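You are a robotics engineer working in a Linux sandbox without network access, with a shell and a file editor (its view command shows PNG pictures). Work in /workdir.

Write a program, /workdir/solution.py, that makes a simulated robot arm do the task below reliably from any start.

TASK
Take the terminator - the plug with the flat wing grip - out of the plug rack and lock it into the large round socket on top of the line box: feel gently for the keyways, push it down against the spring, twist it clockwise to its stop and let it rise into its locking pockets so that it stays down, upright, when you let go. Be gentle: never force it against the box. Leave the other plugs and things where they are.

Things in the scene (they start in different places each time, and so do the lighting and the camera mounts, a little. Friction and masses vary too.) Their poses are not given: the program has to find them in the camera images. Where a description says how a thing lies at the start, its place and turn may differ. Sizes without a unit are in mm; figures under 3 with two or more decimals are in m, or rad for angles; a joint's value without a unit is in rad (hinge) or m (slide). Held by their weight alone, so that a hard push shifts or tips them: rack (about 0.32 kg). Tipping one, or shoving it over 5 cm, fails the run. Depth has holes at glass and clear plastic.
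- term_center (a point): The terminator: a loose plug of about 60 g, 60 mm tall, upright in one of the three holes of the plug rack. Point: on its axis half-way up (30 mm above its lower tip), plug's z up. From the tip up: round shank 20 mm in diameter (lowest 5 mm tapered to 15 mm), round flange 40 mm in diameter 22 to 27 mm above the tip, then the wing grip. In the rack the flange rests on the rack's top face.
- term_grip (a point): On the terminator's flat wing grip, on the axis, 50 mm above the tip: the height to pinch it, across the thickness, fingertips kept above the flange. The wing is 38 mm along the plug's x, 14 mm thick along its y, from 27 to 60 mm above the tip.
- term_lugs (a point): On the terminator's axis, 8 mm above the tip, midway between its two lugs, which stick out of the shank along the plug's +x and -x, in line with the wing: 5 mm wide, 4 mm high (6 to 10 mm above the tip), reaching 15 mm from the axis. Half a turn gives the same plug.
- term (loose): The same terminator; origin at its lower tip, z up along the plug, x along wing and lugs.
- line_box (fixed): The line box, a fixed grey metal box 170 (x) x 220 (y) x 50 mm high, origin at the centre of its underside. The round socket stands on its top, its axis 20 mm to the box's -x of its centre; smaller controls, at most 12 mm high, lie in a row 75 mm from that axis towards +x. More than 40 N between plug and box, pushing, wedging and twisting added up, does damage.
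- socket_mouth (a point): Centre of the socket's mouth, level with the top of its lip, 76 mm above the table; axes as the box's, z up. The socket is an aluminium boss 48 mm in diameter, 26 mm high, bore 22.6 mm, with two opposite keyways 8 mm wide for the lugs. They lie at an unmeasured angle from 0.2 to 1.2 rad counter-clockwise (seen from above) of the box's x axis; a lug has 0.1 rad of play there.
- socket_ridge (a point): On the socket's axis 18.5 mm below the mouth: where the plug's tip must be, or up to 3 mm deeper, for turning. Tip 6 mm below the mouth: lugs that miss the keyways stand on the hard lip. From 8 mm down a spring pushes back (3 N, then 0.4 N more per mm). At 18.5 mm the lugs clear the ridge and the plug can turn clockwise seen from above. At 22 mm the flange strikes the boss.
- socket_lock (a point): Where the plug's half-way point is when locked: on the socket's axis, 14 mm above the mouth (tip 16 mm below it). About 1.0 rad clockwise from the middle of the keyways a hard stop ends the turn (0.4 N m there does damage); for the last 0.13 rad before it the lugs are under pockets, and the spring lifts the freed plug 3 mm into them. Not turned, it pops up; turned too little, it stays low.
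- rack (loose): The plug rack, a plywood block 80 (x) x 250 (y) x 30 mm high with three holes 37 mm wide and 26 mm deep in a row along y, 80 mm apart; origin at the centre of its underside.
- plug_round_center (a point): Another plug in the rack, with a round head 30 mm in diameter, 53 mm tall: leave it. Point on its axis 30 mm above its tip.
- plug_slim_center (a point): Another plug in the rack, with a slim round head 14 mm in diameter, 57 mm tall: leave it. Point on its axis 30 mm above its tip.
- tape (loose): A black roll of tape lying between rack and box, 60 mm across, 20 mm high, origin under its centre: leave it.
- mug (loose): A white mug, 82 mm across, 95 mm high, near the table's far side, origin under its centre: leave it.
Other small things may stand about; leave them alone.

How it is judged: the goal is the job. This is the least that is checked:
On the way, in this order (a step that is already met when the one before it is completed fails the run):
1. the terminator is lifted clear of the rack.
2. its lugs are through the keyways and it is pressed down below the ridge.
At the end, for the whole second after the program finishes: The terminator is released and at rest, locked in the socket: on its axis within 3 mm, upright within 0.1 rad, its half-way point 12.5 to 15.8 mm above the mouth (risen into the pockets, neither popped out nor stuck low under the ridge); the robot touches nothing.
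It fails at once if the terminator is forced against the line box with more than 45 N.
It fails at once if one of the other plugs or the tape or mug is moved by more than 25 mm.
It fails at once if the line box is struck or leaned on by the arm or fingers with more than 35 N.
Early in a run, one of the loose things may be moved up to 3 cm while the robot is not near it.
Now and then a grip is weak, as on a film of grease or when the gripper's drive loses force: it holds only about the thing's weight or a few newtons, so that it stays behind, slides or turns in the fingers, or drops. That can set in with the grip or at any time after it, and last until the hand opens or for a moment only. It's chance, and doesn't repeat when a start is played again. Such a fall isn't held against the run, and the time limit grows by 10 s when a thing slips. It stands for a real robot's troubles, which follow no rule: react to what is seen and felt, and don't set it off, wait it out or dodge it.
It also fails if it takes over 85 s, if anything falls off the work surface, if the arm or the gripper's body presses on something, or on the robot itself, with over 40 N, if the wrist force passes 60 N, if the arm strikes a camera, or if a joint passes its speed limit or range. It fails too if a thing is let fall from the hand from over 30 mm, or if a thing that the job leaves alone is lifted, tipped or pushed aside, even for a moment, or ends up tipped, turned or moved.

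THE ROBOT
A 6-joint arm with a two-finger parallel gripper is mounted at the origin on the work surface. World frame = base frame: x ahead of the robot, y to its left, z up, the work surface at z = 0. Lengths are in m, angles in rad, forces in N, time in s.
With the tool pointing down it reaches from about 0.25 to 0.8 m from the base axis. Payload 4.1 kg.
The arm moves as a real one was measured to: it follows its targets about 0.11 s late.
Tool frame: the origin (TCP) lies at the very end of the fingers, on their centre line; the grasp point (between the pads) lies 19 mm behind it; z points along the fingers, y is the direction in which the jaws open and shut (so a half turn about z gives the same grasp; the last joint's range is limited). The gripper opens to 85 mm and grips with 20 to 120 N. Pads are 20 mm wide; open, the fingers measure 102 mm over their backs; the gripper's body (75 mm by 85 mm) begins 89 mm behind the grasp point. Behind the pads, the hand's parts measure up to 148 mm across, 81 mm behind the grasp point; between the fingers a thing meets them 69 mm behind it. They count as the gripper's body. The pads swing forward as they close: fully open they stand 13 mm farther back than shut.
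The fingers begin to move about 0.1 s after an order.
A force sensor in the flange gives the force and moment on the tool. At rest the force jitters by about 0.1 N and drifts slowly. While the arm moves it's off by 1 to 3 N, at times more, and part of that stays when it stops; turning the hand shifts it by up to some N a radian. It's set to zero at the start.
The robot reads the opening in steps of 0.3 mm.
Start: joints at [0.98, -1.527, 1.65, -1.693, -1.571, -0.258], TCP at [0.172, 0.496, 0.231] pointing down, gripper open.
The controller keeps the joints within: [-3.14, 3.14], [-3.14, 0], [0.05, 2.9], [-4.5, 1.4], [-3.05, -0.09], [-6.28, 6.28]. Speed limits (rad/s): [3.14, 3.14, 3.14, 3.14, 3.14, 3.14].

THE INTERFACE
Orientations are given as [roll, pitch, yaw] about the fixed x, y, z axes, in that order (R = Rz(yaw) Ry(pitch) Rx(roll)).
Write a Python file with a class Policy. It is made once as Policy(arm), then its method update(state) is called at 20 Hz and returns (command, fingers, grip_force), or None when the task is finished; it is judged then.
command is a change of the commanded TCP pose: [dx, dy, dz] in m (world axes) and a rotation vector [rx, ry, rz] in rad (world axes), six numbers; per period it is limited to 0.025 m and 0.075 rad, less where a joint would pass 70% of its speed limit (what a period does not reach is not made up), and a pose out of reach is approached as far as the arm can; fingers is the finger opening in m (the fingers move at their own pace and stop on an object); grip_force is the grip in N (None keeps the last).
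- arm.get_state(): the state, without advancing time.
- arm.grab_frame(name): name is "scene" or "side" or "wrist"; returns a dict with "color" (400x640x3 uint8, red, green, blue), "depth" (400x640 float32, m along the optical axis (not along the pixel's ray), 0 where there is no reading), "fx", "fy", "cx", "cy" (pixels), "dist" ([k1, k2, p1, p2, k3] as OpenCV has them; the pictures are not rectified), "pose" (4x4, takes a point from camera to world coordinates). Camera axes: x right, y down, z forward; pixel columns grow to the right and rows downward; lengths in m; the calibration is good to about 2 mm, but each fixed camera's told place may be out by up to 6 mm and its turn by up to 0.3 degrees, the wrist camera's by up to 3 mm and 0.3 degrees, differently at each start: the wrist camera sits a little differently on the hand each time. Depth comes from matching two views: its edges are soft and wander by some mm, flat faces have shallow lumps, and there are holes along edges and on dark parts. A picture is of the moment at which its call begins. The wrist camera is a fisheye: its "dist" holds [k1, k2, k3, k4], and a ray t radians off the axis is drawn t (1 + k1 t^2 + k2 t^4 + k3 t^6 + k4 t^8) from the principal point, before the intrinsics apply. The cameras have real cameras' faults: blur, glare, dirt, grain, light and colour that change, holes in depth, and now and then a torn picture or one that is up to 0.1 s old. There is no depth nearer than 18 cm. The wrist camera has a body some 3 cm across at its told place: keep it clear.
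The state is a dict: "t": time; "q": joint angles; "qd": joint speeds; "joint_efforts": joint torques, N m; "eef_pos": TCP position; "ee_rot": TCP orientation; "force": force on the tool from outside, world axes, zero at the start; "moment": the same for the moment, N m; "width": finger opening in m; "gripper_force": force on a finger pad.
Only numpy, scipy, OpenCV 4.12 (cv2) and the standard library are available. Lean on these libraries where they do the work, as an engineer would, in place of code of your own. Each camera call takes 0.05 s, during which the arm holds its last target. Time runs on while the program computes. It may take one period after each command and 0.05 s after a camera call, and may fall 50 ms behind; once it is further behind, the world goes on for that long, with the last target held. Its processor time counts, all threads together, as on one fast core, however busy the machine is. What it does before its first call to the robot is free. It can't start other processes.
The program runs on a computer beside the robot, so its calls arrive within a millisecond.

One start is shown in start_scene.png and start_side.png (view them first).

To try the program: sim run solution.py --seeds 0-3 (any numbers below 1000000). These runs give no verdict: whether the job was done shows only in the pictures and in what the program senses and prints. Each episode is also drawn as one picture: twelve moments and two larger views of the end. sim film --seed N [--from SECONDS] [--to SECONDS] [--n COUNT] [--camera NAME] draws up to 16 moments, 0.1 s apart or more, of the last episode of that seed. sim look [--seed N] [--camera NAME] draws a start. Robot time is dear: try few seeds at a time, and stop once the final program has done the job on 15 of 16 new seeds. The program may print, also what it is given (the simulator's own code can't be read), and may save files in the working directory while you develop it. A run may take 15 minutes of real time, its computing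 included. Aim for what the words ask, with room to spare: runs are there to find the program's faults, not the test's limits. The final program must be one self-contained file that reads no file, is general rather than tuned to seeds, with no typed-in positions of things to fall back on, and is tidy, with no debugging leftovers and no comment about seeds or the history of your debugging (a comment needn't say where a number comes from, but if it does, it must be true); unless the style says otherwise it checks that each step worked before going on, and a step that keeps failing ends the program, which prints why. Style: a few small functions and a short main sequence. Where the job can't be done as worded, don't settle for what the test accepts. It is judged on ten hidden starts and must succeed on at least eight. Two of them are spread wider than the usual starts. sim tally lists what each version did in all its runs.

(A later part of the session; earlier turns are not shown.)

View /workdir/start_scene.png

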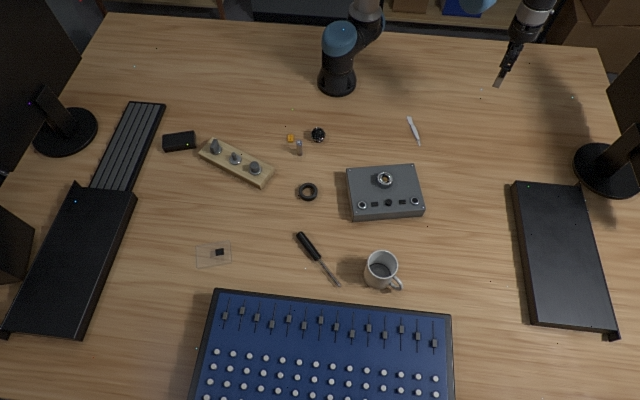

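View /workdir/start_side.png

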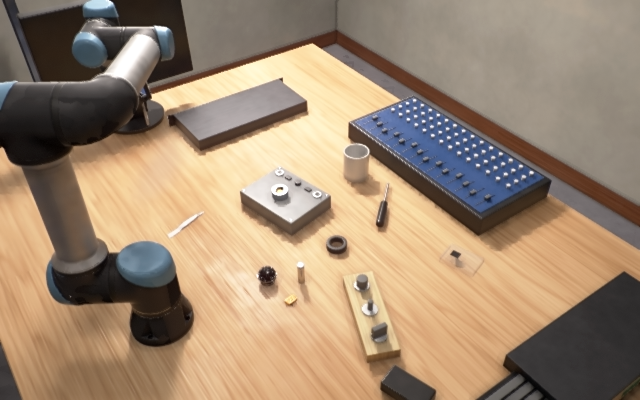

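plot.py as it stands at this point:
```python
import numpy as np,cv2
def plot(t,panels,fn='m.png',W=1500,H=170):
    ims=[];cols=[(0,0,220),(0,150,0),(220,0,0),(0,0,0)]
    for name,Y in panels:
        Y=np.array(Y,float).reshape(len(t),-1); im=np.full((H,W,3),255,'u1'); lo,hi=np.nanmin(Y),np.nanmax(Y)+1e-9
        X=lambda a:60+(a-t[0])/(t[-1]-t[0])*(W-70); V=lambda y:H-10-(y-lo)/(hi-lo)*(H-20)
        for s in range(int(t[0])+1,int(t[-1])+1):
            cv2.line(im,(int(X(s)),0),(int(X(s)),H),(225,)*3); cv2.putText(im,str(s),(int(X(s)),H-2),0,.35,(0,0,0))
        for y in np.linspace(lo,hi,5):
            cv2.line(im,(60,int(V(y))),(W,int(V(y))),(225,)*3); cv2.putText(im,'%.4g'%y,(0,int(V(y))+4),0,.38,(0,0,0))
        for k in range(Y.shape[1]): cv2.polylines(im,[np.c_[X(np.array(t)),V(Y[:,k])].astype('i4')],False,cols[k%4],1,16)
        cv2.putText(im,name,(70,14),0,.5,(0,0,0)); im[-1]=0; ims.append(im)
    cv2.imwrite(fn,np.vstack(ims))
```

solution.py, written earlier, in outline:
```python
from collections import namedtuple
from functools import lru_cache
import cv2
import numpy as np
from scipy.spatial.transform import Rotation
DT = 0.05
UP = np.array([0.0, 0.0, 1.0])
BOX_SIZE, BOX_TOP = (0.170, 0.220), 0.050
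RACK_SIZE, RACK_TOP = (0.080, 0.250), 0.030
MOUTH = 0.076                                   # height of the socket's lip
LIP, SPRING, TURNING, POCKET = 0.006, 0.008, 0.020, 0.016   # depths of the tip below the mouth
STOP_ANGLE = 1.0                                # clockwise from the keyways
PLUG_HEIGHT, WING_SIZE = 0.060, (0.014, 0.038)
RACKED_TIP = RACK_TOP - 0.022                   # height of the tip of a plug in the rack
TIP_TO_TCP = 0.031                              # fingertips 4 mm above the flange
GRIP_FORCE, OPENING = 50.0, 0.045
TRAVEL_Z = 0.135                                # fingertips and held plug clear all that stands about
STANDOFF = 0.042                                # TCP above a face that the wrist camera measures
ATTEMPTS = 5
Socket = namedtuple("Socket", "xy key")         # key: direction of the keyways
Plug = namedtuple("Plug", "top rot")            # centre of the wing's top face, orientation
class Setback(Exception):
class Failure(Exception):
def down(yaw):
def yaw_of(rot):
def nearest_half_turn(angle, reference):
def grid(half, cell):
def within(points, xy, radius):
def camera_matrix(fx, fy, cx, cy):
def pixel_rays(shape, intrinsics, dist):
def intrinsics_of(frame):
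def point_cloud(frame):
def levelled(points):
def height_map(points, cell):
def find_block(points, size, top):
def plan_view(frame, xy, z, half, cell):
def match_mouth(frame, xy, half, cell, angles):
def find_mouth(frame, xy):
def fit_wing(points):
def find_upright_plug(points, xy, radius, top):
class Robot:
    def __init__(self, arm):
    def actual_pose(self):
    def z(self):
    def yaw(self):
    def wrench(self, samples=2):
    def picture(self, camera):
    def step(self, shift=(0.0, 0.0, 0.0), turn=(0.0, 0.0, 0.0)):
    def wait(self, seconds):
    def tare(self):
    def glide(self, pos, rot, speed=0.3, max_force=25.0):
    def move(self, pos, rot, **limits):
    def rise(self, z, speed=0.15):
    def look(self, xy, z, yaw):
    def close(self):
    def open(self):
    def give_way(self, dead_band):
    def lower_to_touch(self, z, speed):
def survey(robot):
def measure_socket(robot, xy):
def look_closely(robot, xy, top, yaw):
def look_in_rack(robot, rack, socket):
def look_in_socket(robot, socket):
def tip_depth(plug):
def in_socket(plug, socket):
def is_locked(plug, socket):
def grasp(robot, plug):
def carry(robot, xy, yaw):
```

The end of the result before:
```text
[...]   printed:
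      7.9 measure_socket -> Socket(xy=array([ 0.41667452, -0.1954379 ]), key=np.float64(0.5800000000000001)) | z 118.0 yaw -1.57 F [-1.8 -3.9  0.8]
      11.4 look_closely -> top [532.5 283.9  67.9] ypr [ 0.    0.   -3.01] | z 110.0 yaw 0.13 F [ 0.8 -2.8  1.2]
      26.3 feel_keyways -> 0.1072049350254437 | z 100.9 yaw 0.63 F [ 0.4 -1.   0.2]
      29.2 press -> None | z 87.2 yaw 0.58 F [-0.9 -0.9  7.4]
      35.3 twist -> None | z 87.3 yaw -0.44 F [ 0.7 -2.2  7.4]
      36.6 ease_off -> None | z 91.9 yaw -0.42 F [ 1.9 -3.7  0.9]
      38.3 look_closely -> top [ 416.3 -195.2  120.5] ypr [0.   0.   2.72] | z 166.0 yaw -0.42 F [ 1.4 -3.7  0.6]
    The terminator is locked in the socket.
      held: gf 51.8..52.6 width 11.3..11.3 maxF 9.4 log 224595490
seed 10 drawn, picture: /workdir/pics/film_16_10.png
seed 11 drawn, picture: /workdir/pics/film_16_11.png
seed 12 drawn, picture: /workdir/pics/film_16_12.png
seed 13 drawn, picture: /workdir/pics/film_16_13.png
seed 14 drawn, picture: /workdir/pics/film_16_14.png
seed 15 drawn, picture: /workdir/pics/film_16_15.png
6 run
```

```bash
cd /workdir; cat > v3.py <<'E'
from plot import *
import pickle,sys
ims=[]
a,b=float(sys.argv[1]),float(sys.argv[2])
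for n in sys.argv[3:]:
    o=pickle.load(open(f'd/r_{n}.pk','rb'));L=[l for l in o['log'] if a<l[0]['t']<b]
    t=[l[0]['t'] for l in L];g=lambda k:np.array([l[0][k] for l in L]);Z=np.array([l[3] for l in L])
    plot(t,[('z',np.clip(g('eef_pos')[:,2],0,.14)),('F',g('force')-Z[:,:3]),('Mz',g('moment')[:,2]-Z[:,5]),('w',np.clip(g('width'),0.008,.016)),('gf',g('gripper_force'))],H=100)
    ims.append(cv2.imread('m.png')); print([(round(e[0],1),e[1]) for e in o['ev']])
cv2.imwrite('m.png',np.vstack(ims))
E
python3 v3.py 10 36 224543247 224569203 224542585
```

View /workdir/m.png

View /workdir/pics/film_16_10.png

```text
[(0.1, 'measure_socket'), (0, {'xy': array([ 0.5005461 , -0.24533866]), 'key': np.float64(0.6800000000000002)}), (10.0, 'look_closely'), (11.1, 'grasp'), (14.3, 'carry'), (18.6, 'feel_keyways'), (24.0, 'press'), (27.0, 'twist'), (33.2, 'ease_off'), (35.3, 'look_closely')]
[(0.1, 'measure_socket'), (0, {'xy': array([0.58998122, 0.28991594]), 'key': np.float64(0.9299999999999999)}), (9.9, 'look_closely'), (11.0, 'grasp'), (14.2, 'carry'), (16.6, 'look_closely'), (17.7, 'grasp'), (20.9, 'carry'), (25.4, 'feel_keyways'), (32.8, 'press'), (35.8, 'twist'), (42.0, 'ease_off'), (44.1, 'look_closely')]
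[(0.1, 'measure_socket'), (0, {'xy': array([0.44984645, 0.25591556]), 'key': np.float64(0.94)}), (9.0, 'look_closely'), (10.0, 'grasp'), (13.2, 'carry'), (17.0, 'feel_keyways'), (22.9, 'press'), (25.9, 'twist'), (32.1, 'ease_off'), (34.3, 'look_closely')]
```

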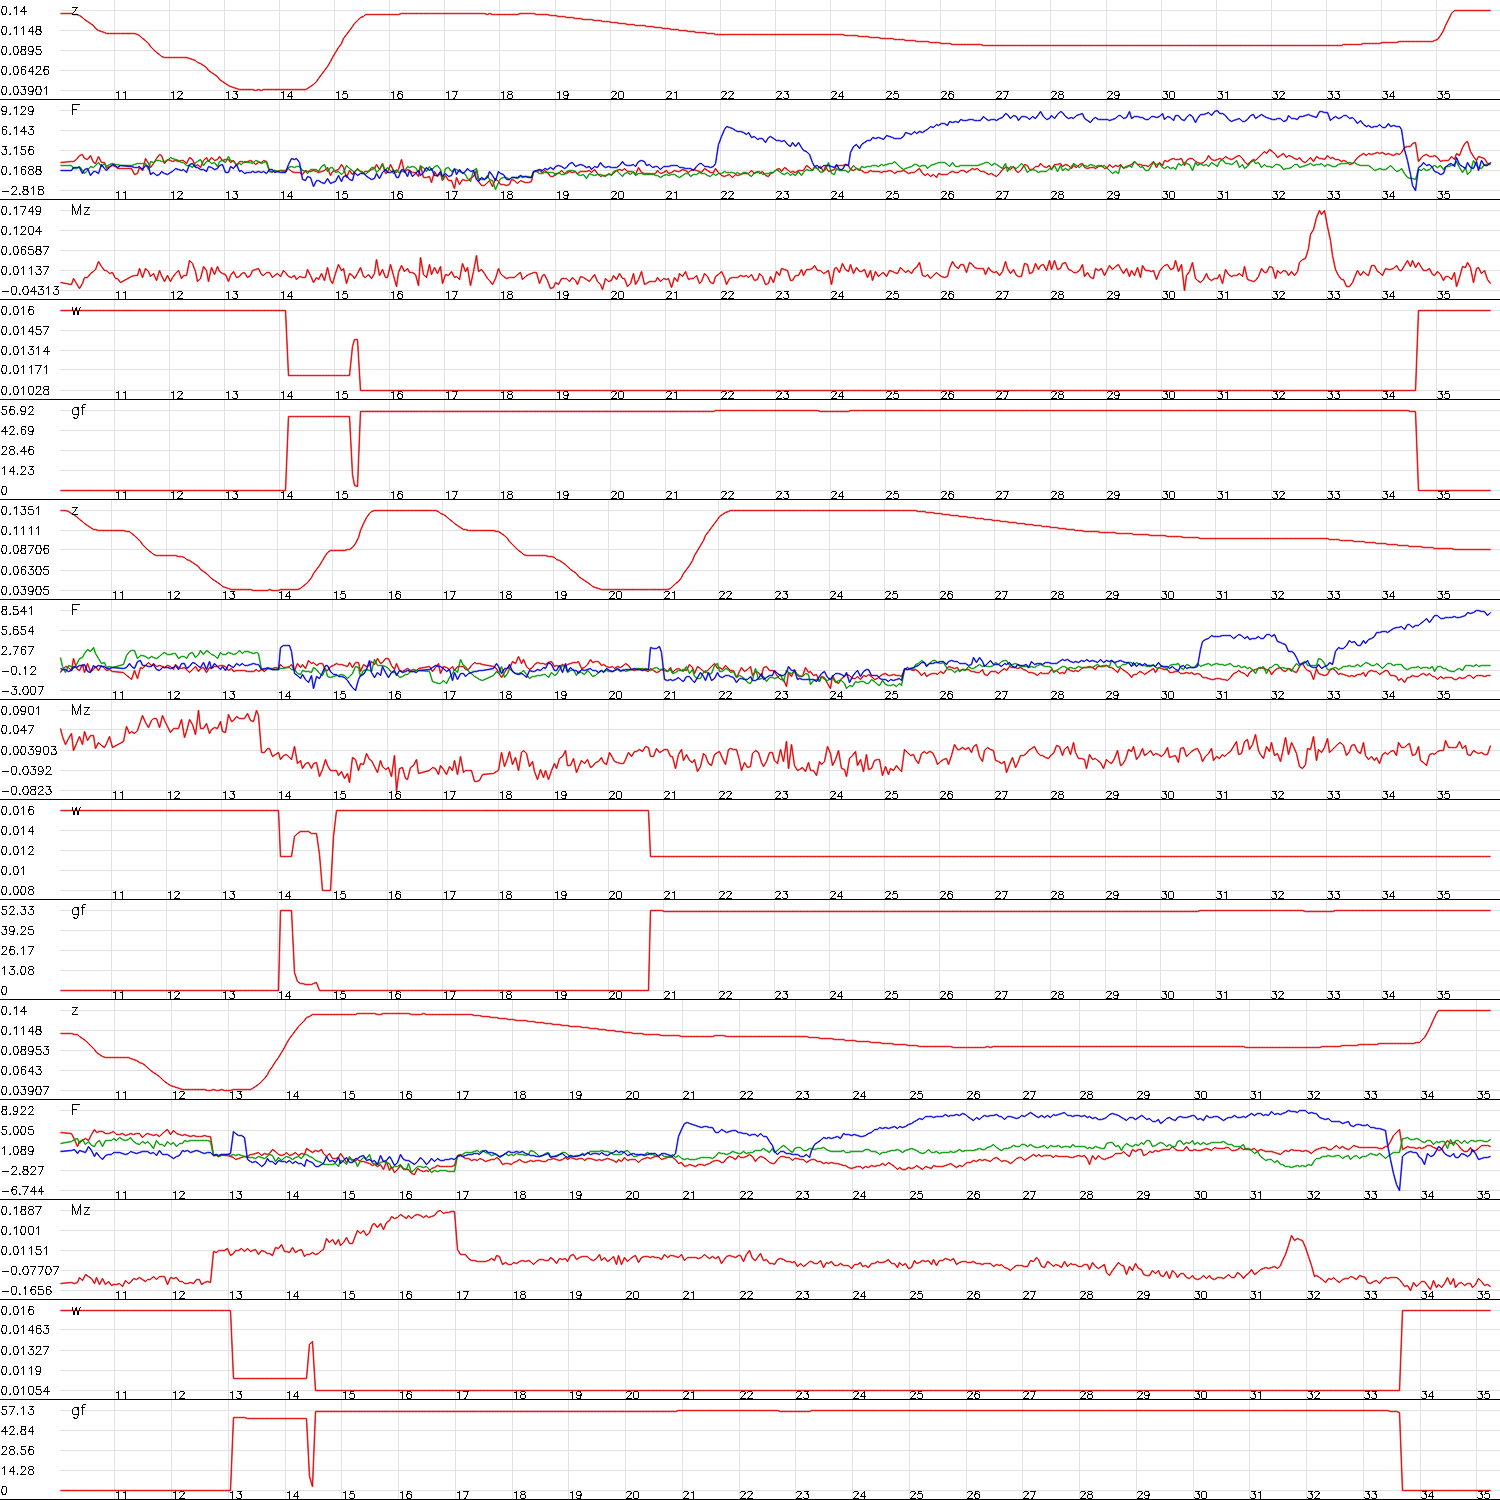

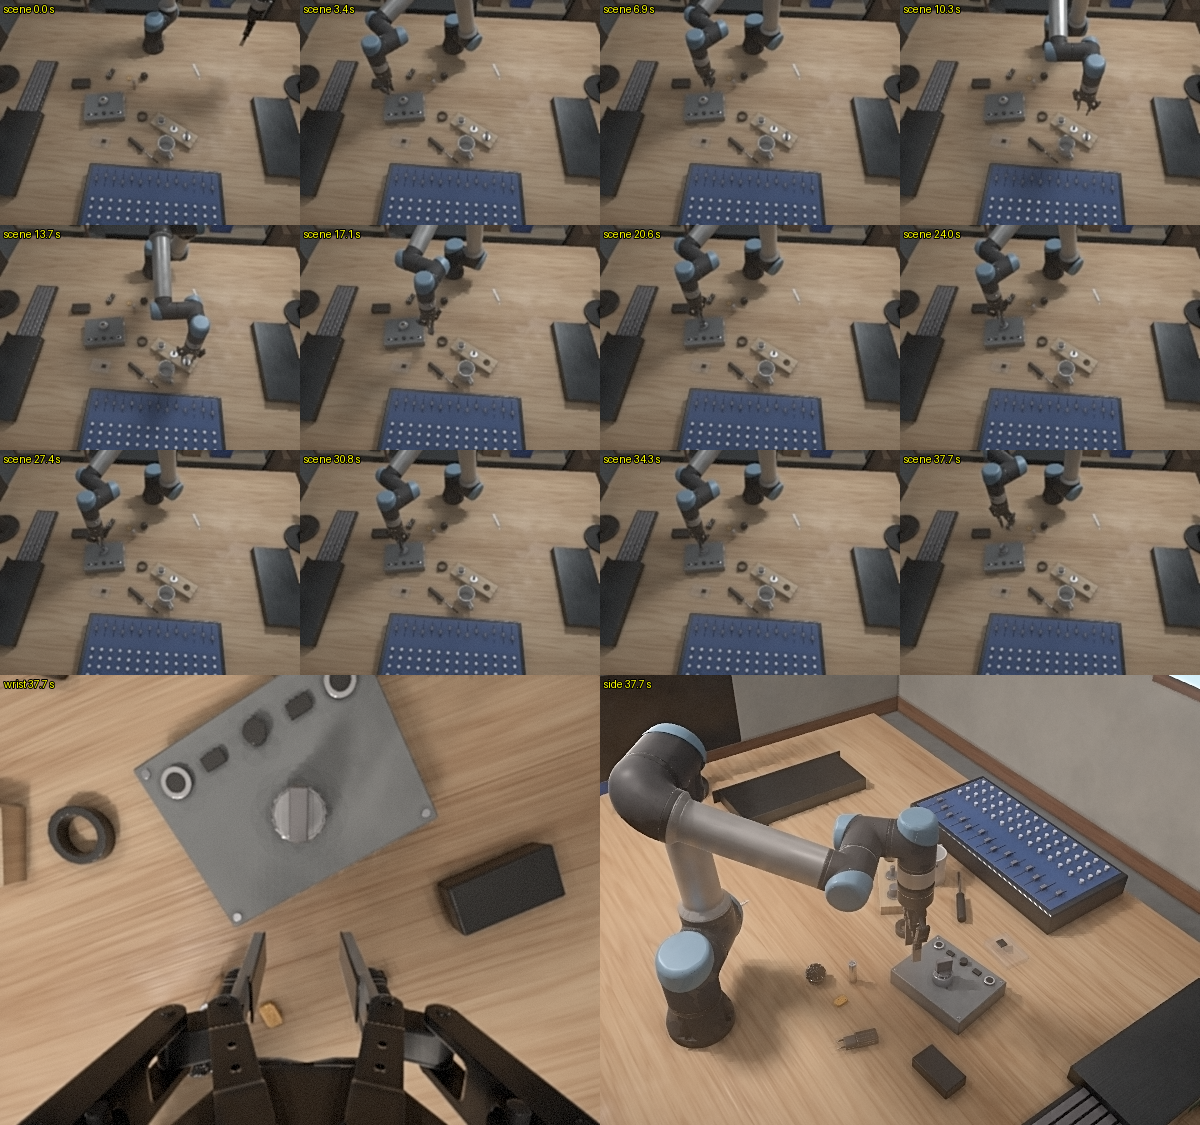

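```bash
cd /workdir; cp solution.py v1_solution.py; cat solution.py > drop.py; cat >> drop.py <<'E'
import pickle,time
def job(robot):
    pts=levelled(point_cloud(robot.picture('scene')))
    xy,rack=survey(robot)
    socket=Socket(xy,.6)
    plug=yield from look_in_rack(robot,rack,socket)
    yield from grasp(robot,plug)
    yield from robot.rise(TRAVEL_Z,.08)
    frac=(xy[0]*1e4)%1; a=robot.pos[:2].copy()
    for c in robot.glide(np.r_[xy,TRAVEL_Z],down(1.),speed=.2):
        yield c
        if np.linalg.norm(robot.pos[:2]-a)>frac*np.linalg.norm(xy-a): robot.holding=False; robot.fingers=.018
        if robot.state['width']>.016: break
    p=robot.state['eef_pos'][:2].copy(); print(frac,p,flush=True)
    robot.fingers=.045
    yield from robot.wait(.5)
    f=yield from robot.look(p+[.02,0],.17,0.)
    pickle.dump(dict(scene=pts,f=f,p=p,rack=rack,xy=xy,home=plug.top),open(f'/workdir/d/drop_{p[0]:.4f}.pk','wb'))
E
sim run drop.py --seeds 20-27
```

```text
seed 20: ran (12.03 s, 0.33 s of it while the program computed)
  peaks (forces smoothed over 0.04 s; joint_speed as a share of its limit): {'wrist_N': 5.7, 'joint_speed': 0.44}
  printed:
    0.10308548326065647 [ 0.45683554 -0.10457905]
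seed 21: ran (8.98 s, 0.33 s of it while the program computed)
  peaks (forces smoothed over 0.04 s; joint_speed as a share of its limit): {'wrist_N': 3.56, 'joint_speed': 0.46}
  printed:
    Giving up: the plug slipped out of the fingers.
seed 22: ran (14.0 s, 0.35 s of it while the program computed)
  peaks (forces smoothed over 0.04 s; joint_speed as a share of its limit): {'wrist_N': 3.28, 'joint_speed': 0.41}
  printed:
    0.39246415609613905 [ 0.5680129  -0.10248253]
seed 23: ran (13.33 s, 0.33 s of it while the program computed)
  peaks (forces smoothed over 0.04 s; joint_speed as a share of its limit): {'wrist_N': 4.18, 'joint_speed': 0.48}
  printed:
    0.8215718055025718 [ 0.58496546 -0.14688151]
seed 24: ran (14.71 s, 0.36 s of it while the program computed)
  peaks (forces smoothed over 0.04 s; joint_speed as a share of its limit): {'wrist_N': 4.25, 'joint_speed': 0.47}
  printed:
    0.7882932299207823 [0.54583862 0.10649761]
seed 25: ran (11.19 s, 0.34 s of it while the program computed)
  peaks (forces smoothed over 0.04 s; joint_speed as a share of its limit): {'wrist_N': 3.85, 'joint_speed': 0.28}
  printed:
    0.023690223003541178 [0.52078117 0.29823614]
seed 26: ran (11.73 s, 0.33 s of it while the program computed)
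  peaks (forces smoothed over 0.04 s; joint_speed as a share of its limit): {'wrist_N': 5.16, 'joint_speed': 0.29}
  printed:
    0.08174566777961445 [0.51560437 0.11995954]
seed 27: ran (9.73 s, 0.33 s of it while the program computed)
  peaks (forces smoothed over 0.04 s; joint_speed as a share of its limit): {'wrist_N': 3.91, 'joint_speed': 0.4}
  printed:
    Giving up: the plug slipped out of the fingers.
seed 20 drawn, picture: /workdir/pics/film_24_20.png
seed 21 drawn, picture: /workdir/pics/film_24_21.png
seed 22 drawn, picture: /workdir/pics/film_24_22.png
seed 23 drawn, picture: /workdir/pics/film_24_23.png
seed 24 drawn, picture: /workdir/pics/film_24_24.png
seed 25 drawn, picture: /workdir/pics/film_24_25.png
seed 26 drawn, picture: /workdir/pics/film_24_26.png
seed 27 drawn, picture: /workdir/pics/film_24_27.png
8 run
```

```bash
cd /workdir; python3 -c "
from solution import *
import pickle,glob
r=[]
for fn in sorted(glob.glob('d/drop_*')):
    o=pickle.load(open(fn,'rb'));f=o['f'];print(fn)
    r.append(f['color'][:300,:,::-1])
cv2.imwrite('m.png',np.vstack([np.hstack(r[i:i+2]) for i in (0,2,4)]))"; sim film --seed 21 --from 7 --to 9 --n 12 --camera wrist;  sim film --seed 27 --from 7.7 --to 9.7 --n 12 --camera wrist
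```

View /workdir/m.png

```text
d/drop_0.4568.pk
d/drop_0.5156.pk
d/drop_0.5208.pk
d/drop_0.5458.pk
d/drop_0.5680.pk
d/drop_0.5850.pk
picture: /workdir/pics/part_0_21.png
picture: /workdir/pics/part_1_27.png
```

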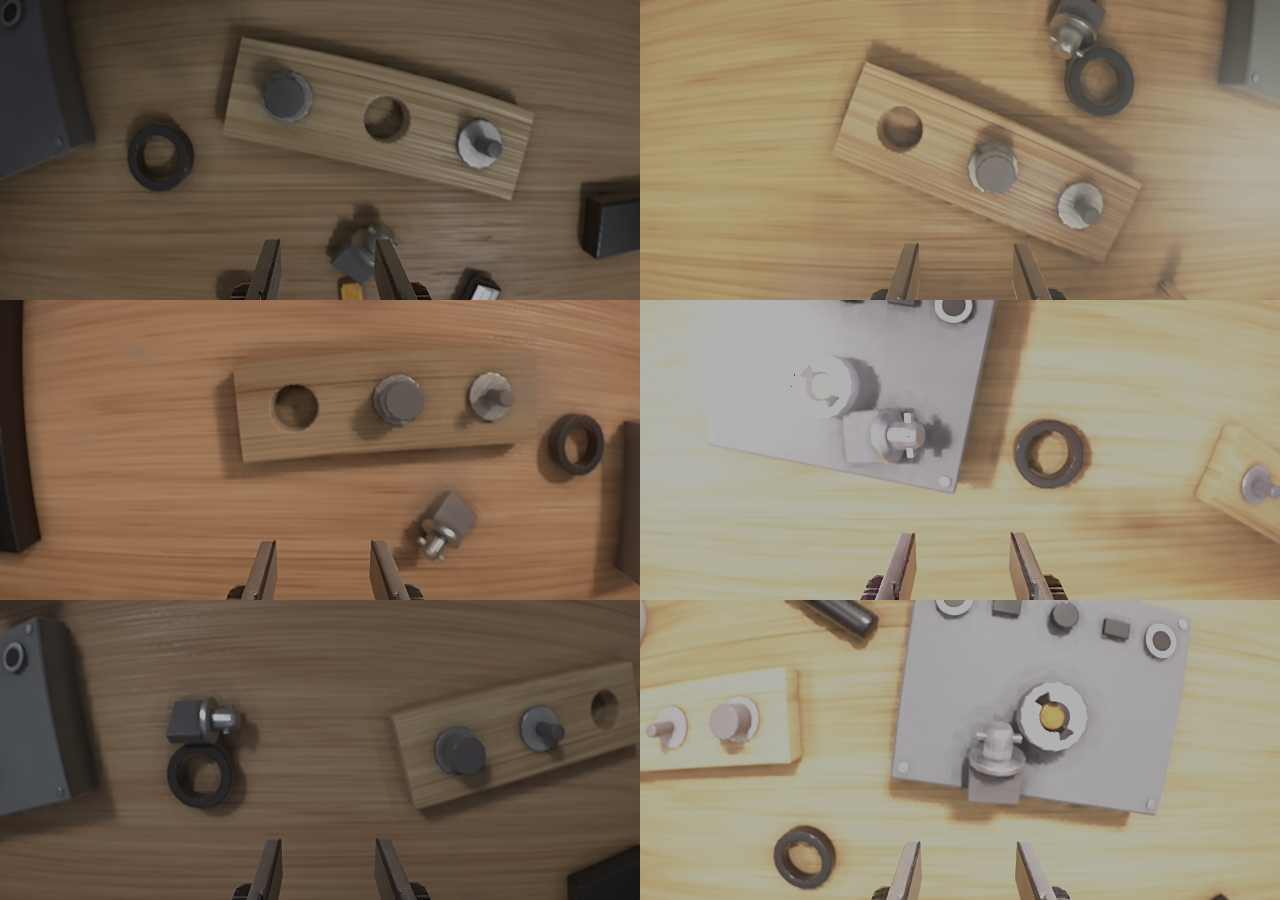

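View /workdir/pics/part_0_21.png

View /workdir/pics/part_1_27.png

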